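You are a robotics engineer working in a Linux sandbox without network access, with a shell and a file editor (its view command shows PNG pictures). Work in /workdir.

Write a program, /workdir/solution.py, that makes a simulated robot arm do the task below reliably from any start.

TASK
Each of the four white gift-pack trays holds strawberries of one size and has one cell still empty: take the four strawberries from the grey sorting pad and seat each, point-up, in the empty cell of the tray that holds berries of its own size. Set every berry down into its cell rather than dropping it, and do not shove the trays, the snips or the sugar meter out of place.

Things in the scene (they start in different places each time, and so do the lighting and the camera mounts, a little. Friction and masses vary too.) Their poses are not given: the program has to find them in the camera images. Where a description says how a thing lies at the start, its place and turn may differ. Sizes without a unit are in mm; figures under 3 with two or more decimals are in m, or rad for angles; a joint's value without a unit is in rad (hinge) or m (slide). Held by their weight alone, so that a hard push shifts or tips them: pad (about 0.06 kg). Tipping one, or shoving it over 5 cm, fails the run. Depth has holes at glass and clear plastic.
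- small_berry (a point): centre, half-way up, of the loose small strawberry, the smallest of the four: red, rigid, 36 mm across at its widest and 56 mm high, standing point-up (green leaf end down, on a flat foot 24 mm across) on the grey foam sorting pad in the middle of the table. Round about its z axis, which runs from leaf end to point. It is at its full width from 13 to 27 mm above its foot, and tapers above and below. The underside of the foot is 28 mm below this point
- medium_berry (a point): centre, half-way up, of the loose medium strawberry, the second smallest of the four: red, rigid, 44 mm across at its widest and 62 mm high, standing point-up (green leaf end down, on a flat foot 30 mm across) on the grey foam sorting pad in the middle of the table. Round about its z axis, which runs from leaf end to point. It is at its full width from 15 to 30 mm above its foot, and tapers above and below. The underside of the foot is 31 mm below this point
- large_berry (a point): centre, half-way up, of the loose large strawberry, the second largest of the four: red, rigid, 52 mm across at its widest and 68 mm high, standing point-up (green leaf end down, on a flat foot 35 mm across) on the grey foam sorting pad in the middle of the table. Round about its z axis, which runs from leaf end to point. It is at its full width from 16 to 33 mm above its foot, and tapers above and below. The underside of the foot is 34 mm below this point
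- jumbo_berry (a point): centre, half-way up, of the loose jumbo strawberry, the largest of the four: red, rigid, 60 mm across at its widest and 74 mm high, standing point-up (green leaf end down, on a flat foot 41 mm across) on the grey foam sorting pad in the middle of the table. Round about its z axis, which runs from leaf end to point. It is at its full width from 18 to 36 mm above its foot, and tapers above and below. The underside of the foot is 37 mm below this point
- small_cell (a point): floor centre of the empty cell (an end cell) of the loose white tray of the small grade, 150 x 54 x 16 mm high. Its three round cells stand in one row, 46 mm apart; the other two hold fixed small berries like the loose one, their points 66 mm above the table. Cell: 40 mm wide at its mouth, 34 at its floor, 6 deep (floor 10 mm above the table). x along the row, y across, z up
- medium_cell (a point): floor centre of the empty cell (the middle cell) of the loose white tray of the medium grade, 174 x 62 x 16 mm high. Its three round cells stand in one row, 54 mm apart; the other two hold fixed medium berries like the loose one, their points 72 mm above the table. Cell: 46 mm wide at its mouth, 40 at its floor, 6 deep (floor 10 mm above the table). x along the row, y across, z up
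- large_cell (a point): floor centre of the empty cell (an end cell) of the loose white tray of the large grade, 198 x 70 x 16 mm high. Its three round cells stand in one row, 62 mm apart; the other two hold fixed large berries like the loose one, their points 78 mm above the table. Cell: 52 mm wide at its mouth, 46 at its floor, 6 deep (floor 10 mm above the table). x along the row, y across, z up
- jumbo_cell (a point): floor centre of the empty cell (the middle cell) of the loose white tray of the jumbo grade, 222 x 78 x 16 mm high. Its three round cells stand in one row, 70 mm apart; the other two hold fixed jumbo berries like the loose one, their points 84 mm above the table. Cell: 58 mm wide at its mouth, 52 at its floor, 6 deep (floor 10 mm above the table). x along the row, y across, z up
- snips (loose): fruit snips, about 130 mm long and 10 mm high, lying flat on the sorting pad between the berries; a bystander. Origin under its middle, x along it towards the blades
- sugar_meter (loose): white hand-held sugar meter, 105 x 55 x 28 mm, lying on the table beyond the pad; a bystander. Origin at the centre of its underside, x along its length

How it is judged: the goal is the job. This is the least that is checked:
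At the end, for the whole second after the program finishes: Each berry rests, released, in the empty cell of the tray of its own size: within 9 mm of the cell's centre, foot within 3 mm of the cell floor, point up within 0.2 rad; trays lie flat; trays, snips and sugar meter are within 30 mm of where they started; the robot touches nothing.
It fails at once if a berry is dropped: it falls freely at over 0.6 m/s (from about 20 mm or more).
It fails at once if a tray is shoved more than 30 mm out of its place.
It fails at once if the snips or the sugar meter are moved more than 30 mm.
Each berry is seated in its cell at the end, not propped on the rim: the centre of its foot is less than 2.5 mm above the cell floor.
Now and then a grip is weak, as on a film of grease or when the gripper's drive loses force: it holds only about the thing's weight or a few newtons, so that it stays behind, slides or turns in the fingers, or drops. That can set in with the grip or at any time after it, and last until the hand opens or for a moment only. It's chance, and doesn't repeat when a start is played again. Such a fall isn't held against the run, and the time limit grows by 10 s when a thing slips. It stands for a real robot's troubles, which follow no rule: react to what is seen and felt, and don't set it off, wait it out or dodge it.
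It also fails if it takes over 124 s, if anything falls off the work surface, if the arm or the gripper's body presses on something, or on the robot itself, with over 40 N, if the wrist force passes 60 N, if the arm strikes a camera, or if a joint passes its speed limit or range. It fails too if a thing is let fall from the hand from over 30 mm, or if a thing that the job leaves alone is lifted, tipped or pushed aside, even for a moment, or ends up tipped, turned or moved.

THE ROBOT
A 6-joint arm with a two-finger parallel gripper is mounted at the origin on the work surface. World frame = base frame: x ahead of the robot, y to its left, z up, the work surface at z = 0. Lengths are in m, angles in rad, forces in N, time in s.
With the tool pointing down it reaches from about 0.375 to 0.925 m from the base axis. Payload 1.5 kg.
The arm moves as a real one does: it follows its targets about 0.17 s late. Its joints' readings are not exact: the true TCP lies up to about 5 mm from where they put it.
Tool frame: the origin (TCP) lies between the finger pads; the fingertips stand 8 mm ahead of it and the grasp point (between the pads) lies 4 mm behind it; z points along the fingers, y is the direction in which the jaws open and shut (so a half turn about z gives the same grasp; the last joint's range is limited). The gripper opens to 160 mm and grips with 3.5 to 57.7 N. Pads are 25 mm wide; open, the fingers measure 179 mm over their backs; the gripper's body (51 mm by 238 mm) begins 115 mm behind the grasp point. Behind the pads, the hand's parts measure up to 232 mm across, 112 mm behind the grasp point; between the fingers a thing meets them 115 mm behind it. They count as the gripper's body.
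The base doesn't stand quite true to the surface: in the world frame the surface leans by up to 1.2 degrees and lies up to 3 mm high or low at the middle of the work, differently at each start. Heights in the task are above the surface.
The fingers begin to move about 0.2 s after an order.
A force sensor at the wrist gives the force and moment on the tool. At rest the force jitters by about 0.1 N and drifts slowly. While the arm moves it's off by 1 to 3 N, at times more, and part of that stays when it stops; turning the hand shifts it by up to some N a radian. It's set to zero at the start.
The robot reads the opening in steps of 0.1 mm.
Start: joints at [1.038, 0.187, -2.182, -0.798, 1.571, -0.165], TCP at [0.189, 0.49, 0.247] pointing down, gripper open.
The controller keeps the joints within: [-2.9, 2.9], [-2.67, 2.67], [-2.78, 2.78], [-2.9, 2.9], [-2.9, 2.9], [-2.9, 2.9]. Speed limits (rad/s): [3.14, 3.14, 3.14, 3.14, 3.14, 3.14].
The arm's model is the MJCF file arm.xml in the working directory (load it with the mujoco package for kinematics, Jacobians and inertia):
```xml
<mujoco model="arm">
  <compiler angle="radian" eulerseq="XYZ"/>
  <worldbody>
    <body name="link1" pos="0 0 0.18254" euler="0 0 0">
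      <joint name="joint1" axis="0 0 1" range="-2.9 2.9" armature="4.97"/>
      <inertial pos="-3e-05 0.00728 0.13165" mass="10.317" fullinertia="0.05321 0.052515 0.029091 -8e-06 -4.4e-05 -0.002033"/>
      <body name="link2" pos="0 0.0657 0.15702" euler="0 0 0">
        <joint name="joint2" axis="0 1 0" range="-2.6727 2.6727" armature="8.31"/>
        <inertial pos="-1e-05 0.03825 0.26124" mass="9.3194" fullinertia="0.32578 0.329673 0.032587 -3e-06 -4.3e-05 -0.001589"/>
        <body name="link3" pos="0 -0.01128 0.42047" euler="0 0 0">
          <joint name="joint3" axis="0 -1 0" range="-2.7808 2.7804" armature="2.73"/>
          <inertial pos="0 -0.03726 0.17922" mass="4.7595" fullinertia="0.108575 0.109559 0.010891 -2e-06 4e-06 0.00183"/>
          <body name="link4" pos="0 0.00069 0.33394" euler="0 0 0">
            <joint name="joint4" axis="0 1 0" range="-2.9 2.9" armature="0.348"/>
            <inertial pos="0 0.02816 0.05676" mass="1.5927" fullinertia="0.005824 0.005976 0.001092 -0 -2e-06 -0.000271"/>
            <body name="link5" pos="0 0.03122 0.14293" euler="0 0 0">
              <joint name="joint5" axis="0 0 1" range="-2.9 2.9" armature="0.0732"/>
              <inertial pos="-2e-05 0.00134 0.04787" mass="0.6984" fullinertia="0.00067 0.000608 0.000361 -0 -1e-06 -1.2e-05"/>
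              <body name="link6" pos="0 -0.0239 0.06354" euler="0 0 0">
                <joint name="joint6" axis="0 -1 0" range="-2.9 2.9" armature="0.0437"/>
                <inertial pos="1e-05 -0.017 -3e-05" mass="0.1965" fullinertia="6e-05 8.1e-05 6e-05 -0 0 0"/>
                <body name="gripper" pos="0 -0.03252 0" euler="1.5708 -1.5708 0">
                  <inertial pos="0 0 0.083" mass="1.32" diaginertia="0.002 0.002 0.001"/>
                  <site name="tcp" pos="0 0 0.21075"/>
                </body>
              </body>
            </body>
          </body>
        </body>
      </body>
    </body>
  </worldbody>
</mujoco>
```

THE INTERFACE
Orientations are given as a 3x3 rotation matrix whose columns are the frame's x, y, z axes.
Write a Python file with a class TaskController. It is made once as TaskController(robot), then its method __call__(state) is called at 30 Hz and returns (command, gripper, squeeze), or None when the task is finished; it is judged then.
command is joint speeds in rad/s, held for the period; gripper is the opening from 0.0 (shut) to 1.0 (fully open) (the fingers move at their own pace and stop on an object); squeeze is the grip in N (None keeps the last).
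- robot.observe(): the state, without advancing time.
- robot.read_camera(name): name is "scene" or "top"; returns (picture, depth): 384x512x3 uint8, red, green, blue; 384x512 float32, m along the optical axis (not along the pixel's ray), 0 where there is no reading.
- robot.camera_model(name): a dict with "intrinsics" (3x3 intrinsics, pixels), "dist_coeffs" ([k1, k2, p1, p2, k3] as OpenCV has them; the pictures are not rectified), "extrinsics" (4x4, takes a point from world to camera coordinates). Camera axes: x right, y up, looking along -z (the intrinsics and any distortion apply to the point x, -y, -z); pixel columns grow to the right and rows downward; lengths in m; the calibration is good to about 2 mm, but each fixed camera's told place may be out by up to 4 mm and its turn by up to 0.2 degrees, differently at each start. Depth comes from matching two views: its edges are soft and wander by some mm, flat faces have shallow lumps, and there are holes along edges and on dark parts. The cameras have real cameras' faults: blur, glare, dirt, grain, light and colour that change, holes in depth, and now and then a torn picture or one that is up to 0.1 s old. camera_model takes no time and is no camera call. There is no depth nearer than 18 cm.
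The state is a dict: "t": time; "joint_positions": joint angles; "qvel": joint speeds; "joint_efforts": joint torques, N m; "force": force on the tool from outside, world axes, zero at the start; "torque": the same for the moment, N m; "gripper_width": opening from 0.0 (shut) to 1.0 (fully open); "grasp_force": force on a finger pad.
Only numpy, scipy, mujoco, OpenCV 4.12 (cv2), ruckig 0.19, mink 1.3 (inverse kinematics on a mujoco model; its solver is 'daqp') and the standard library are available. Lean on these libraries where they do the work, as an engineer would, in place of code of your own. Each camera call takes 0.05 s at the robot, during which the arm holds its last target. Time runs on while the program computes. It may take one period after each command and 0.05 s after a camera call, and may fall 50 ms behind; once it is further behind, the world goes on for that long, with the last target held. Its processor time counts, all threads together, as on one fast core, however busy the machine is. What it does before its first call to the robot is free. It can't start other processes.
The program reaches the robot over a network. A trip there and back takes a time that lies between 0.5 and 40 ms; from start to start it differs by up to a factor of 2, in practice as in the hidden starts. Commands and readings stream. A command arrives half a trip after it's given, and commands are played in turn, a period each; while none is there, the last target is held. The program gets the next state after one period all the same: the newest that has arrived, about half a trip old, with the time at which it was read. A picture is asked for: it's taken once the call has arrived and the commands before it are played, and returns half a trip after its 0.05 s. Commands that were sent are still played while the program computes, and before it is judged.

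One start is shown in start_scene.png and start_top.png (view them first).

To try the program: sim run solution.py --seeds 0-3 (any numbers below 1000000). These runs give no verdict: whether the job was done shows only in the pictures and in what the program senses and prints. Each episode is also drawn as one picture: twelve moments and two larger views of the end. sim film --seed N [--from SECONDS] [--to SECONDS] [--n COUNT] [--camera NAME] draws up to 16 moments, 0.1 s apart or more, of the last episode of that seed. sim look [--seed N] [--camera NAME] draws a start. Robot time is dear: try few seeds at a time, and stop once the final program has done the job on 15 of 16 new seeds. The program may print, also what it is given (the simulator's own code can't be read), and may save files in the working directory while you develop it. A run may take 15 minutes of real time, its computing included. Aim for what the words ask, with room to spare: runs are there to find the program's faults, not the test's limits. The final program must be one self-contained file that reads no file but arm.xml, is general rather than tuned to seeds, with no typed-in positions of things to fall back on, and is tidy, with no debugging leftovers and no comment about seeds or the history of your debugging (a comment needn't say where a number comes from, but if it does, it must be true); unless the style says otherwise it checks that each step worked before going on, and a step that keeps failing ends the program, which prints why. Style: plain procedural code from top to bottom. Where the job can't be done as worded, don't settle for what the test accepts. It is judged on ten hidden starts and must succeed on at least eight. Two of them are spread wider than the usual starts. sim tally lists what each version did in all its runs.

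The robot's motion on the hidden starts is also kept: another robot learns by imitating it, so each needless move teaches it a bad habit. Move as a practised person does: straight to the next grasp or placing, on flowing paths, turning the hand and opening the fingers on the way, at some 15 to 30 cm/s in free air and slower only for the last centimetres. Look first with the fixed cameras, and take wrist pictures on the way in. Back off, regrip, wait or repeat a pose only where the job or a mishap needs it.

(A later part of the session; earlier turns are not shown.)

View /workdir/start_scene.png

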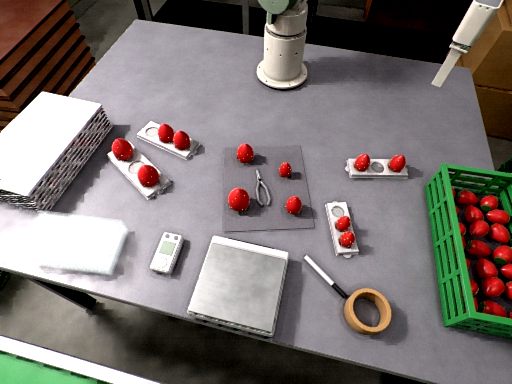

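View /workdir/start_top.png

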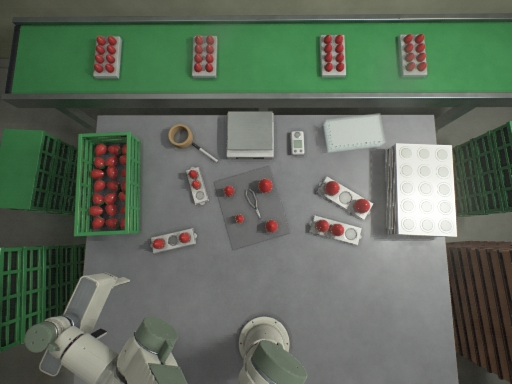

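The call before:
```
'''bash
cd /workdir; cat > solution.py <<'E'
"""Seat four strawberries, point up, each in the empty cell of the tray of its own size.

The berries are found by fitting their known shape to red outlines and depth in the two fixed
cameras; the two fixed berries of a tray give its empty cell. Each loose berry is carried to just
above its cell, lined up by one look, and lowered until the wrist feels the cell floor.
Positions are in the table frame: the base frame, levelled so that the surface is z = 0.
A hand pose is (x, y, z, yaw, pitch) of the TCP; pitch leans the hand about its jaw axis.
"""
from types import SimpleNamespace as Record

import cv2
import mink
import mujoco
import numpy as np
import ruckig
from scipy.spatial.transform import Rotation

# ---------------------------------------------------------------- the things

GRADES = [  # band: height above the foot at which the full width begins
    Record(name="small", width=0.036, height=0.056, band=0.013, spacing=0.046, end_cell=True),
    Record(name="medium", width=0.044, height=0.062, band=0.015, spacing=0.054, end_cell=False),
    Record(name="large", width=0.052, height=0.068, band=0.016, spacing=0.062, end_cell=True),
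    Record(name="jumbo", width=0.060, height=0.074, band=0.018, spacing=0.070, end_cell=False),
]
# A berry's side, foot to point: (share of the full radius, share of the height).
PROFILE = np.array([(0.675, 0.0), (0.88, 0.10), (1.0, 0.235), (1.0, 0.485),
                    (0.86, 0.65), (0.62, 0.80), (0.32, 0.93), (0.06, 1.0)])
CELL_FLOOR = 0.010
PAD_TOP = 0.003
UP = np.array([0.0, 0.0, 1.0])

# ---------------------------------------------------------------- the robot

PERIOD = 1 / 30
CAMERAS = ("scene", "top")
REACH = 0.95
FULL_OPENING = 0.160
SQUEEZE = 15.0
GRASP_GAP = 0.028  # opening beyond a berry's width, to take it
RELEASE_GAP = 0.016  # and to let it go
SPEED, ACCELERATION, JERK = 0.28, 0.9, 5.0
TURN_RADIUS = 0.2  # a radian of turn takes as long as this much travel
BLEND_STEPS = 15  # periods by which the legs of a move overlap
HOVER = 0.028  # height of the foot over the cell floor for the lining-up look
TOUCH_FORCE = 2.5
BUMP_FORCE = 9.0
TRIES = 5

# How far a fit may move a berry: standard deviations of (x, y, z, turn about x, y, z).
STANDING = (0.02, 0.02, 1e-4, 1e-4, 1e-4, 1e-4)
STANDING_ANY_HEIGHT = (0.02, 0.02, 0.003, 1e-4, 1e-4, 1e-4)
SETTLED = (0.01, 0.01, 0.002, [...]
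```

View /workdir/pics/z.png

```text
0 0.84 rep 0.4 [35.3 35.4 36.7 42.8 43.3 44.9 51.9 52.  53.3 59.1 59.2 60.5] [ 45.6 108.3  62.1 139.7] 0.21 [0.3 0.1]
1 0.74 rep 0.2 [34.8 34.9 37.  43.8 44.2 45.2 52.  52.5 53.2 59.3 59.8 61. ] [ 45.9 108.5  61.8 140.2] 0.34 [-0.  -0.8]
2 0.62 rep 0.2 [36.1 36.4 36.6 42.6 43.1 44.7 51.8 51.9 53.5 58.6 59.4 61. ] [ 45.  107.7  60.8 139.5] 0.19 [0.  0.1]
3 0.6 rep 0.2 [35.1 35.3 36.8 43.1 43.2 45.  51.8 52.5 52.6 59.3 60.3 60.7] [ 45.1 108.9  60.6 139.6] 0.2 [-0.1 -0.3]
4 0.72 rep 0.1 [35.7 36.  39.  43.8 44.7 47.2 50.6 50.7 54.6 58.8 59.3 62.4] [ 45.7 107.9  61.6 140.3] 0.29 [-0.8 -1.2]
5 0.61 rep 0.6 [35.8 35.9 37.1 44.3 44.5 45.1 51.5 51.6 52.7 59.7 59.8 60. ] [ 44.4 108.2  61.4 140.3] 0.2 [-0.1  0. ]
6 0.65 rep 0.2 [36.  36.3 37.6 42.9 43.4 45.5 51.4 51.5 53.4 58.9 60.2 60.9] [ 44.9 107.4  61.7 140.6] 0.25 [-0.8 -0.6]
7 0.61 rep 0.5 [35.3 35.3 36.6 43.7 43.9 45.2 51.  51.8 53.1 59.3 60.1 61.1] [ 45.4 107.3  61.1 140. ] 0.19 [-0.3 -0.6]
8 0.61 rep 0.1 [35.5 35.6 37.  43.1 43.3 45.2 52.  52.6 53.2 59.3 59.7 60.9] [ 45.4 108.   61.3 140.4] 0.14 [ 0.  -0.6]
9 0.54 rep 0.7 [34.5 35.6 36.3 43.8 44.1 44.2 51.7 52.2 52.7 59.  59.5 59.6] [ 44.4 108.4  61.5 140.4] 0.31 [ 0.1 -0.1]
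10 0.54 rep 0.6 [35.8 36.1 36.2 44.2 44.5 44.6 51.  51.3 52.2 58.9 59.4 60.6] [ 45.8 108.8  60.7 140.2] 0.22 [-0.1 -0.8]
11 0.62 rep 0.1 [35.6 36.5 37.9 42.2 42.4 45.8 51.6 52.  52.9 58.5 59.3 61.5] [ 45.4 108.5  61.1 140.5] 0.2 [-0.1 -0.7]
[10.8  0.   0.4  0.  10.5  1.9][0. 0. 0. 0. 0. 0.]
[0. 0. 0. 0. 0. 0.][0. 0. 0. 0. 0. 0.]
[0.8 0.  0.  0.  0.  0. ][0. 0. 0. 0. 0. 0.]
[0. 0. 0. 0. 0. 0.][0. 0. 0. 0. 0. 0.]
[0. 0. 0. 0. 0. 0.][0. 0. 0. 0. 0. 0.]
[0. 0. 0. 0. 0. 0.][0. 0. 0. 0. 0. 0.]
[0. 0. 0. 0. 0. 0.][0. 0. 0. 0. 0. 0.]
[0. 0. 0. 0. 0. 0.][0. 0. 0. 0. 0. 0.]
[0. 0. 0. 0. 0. 0.][0. 0. 0. 0. 0. 0.]
[0. 0. 0. 0. 0. 0.][0.  3.  0.  0.  3.1 0. ]
[0. 0. 0. 0. 0. 0.][0. 0. 0. 0. 0. 0.]
[0. 0. 0. 0. 0. 0.][0. 0. 0. 0. 0. 0.]
```

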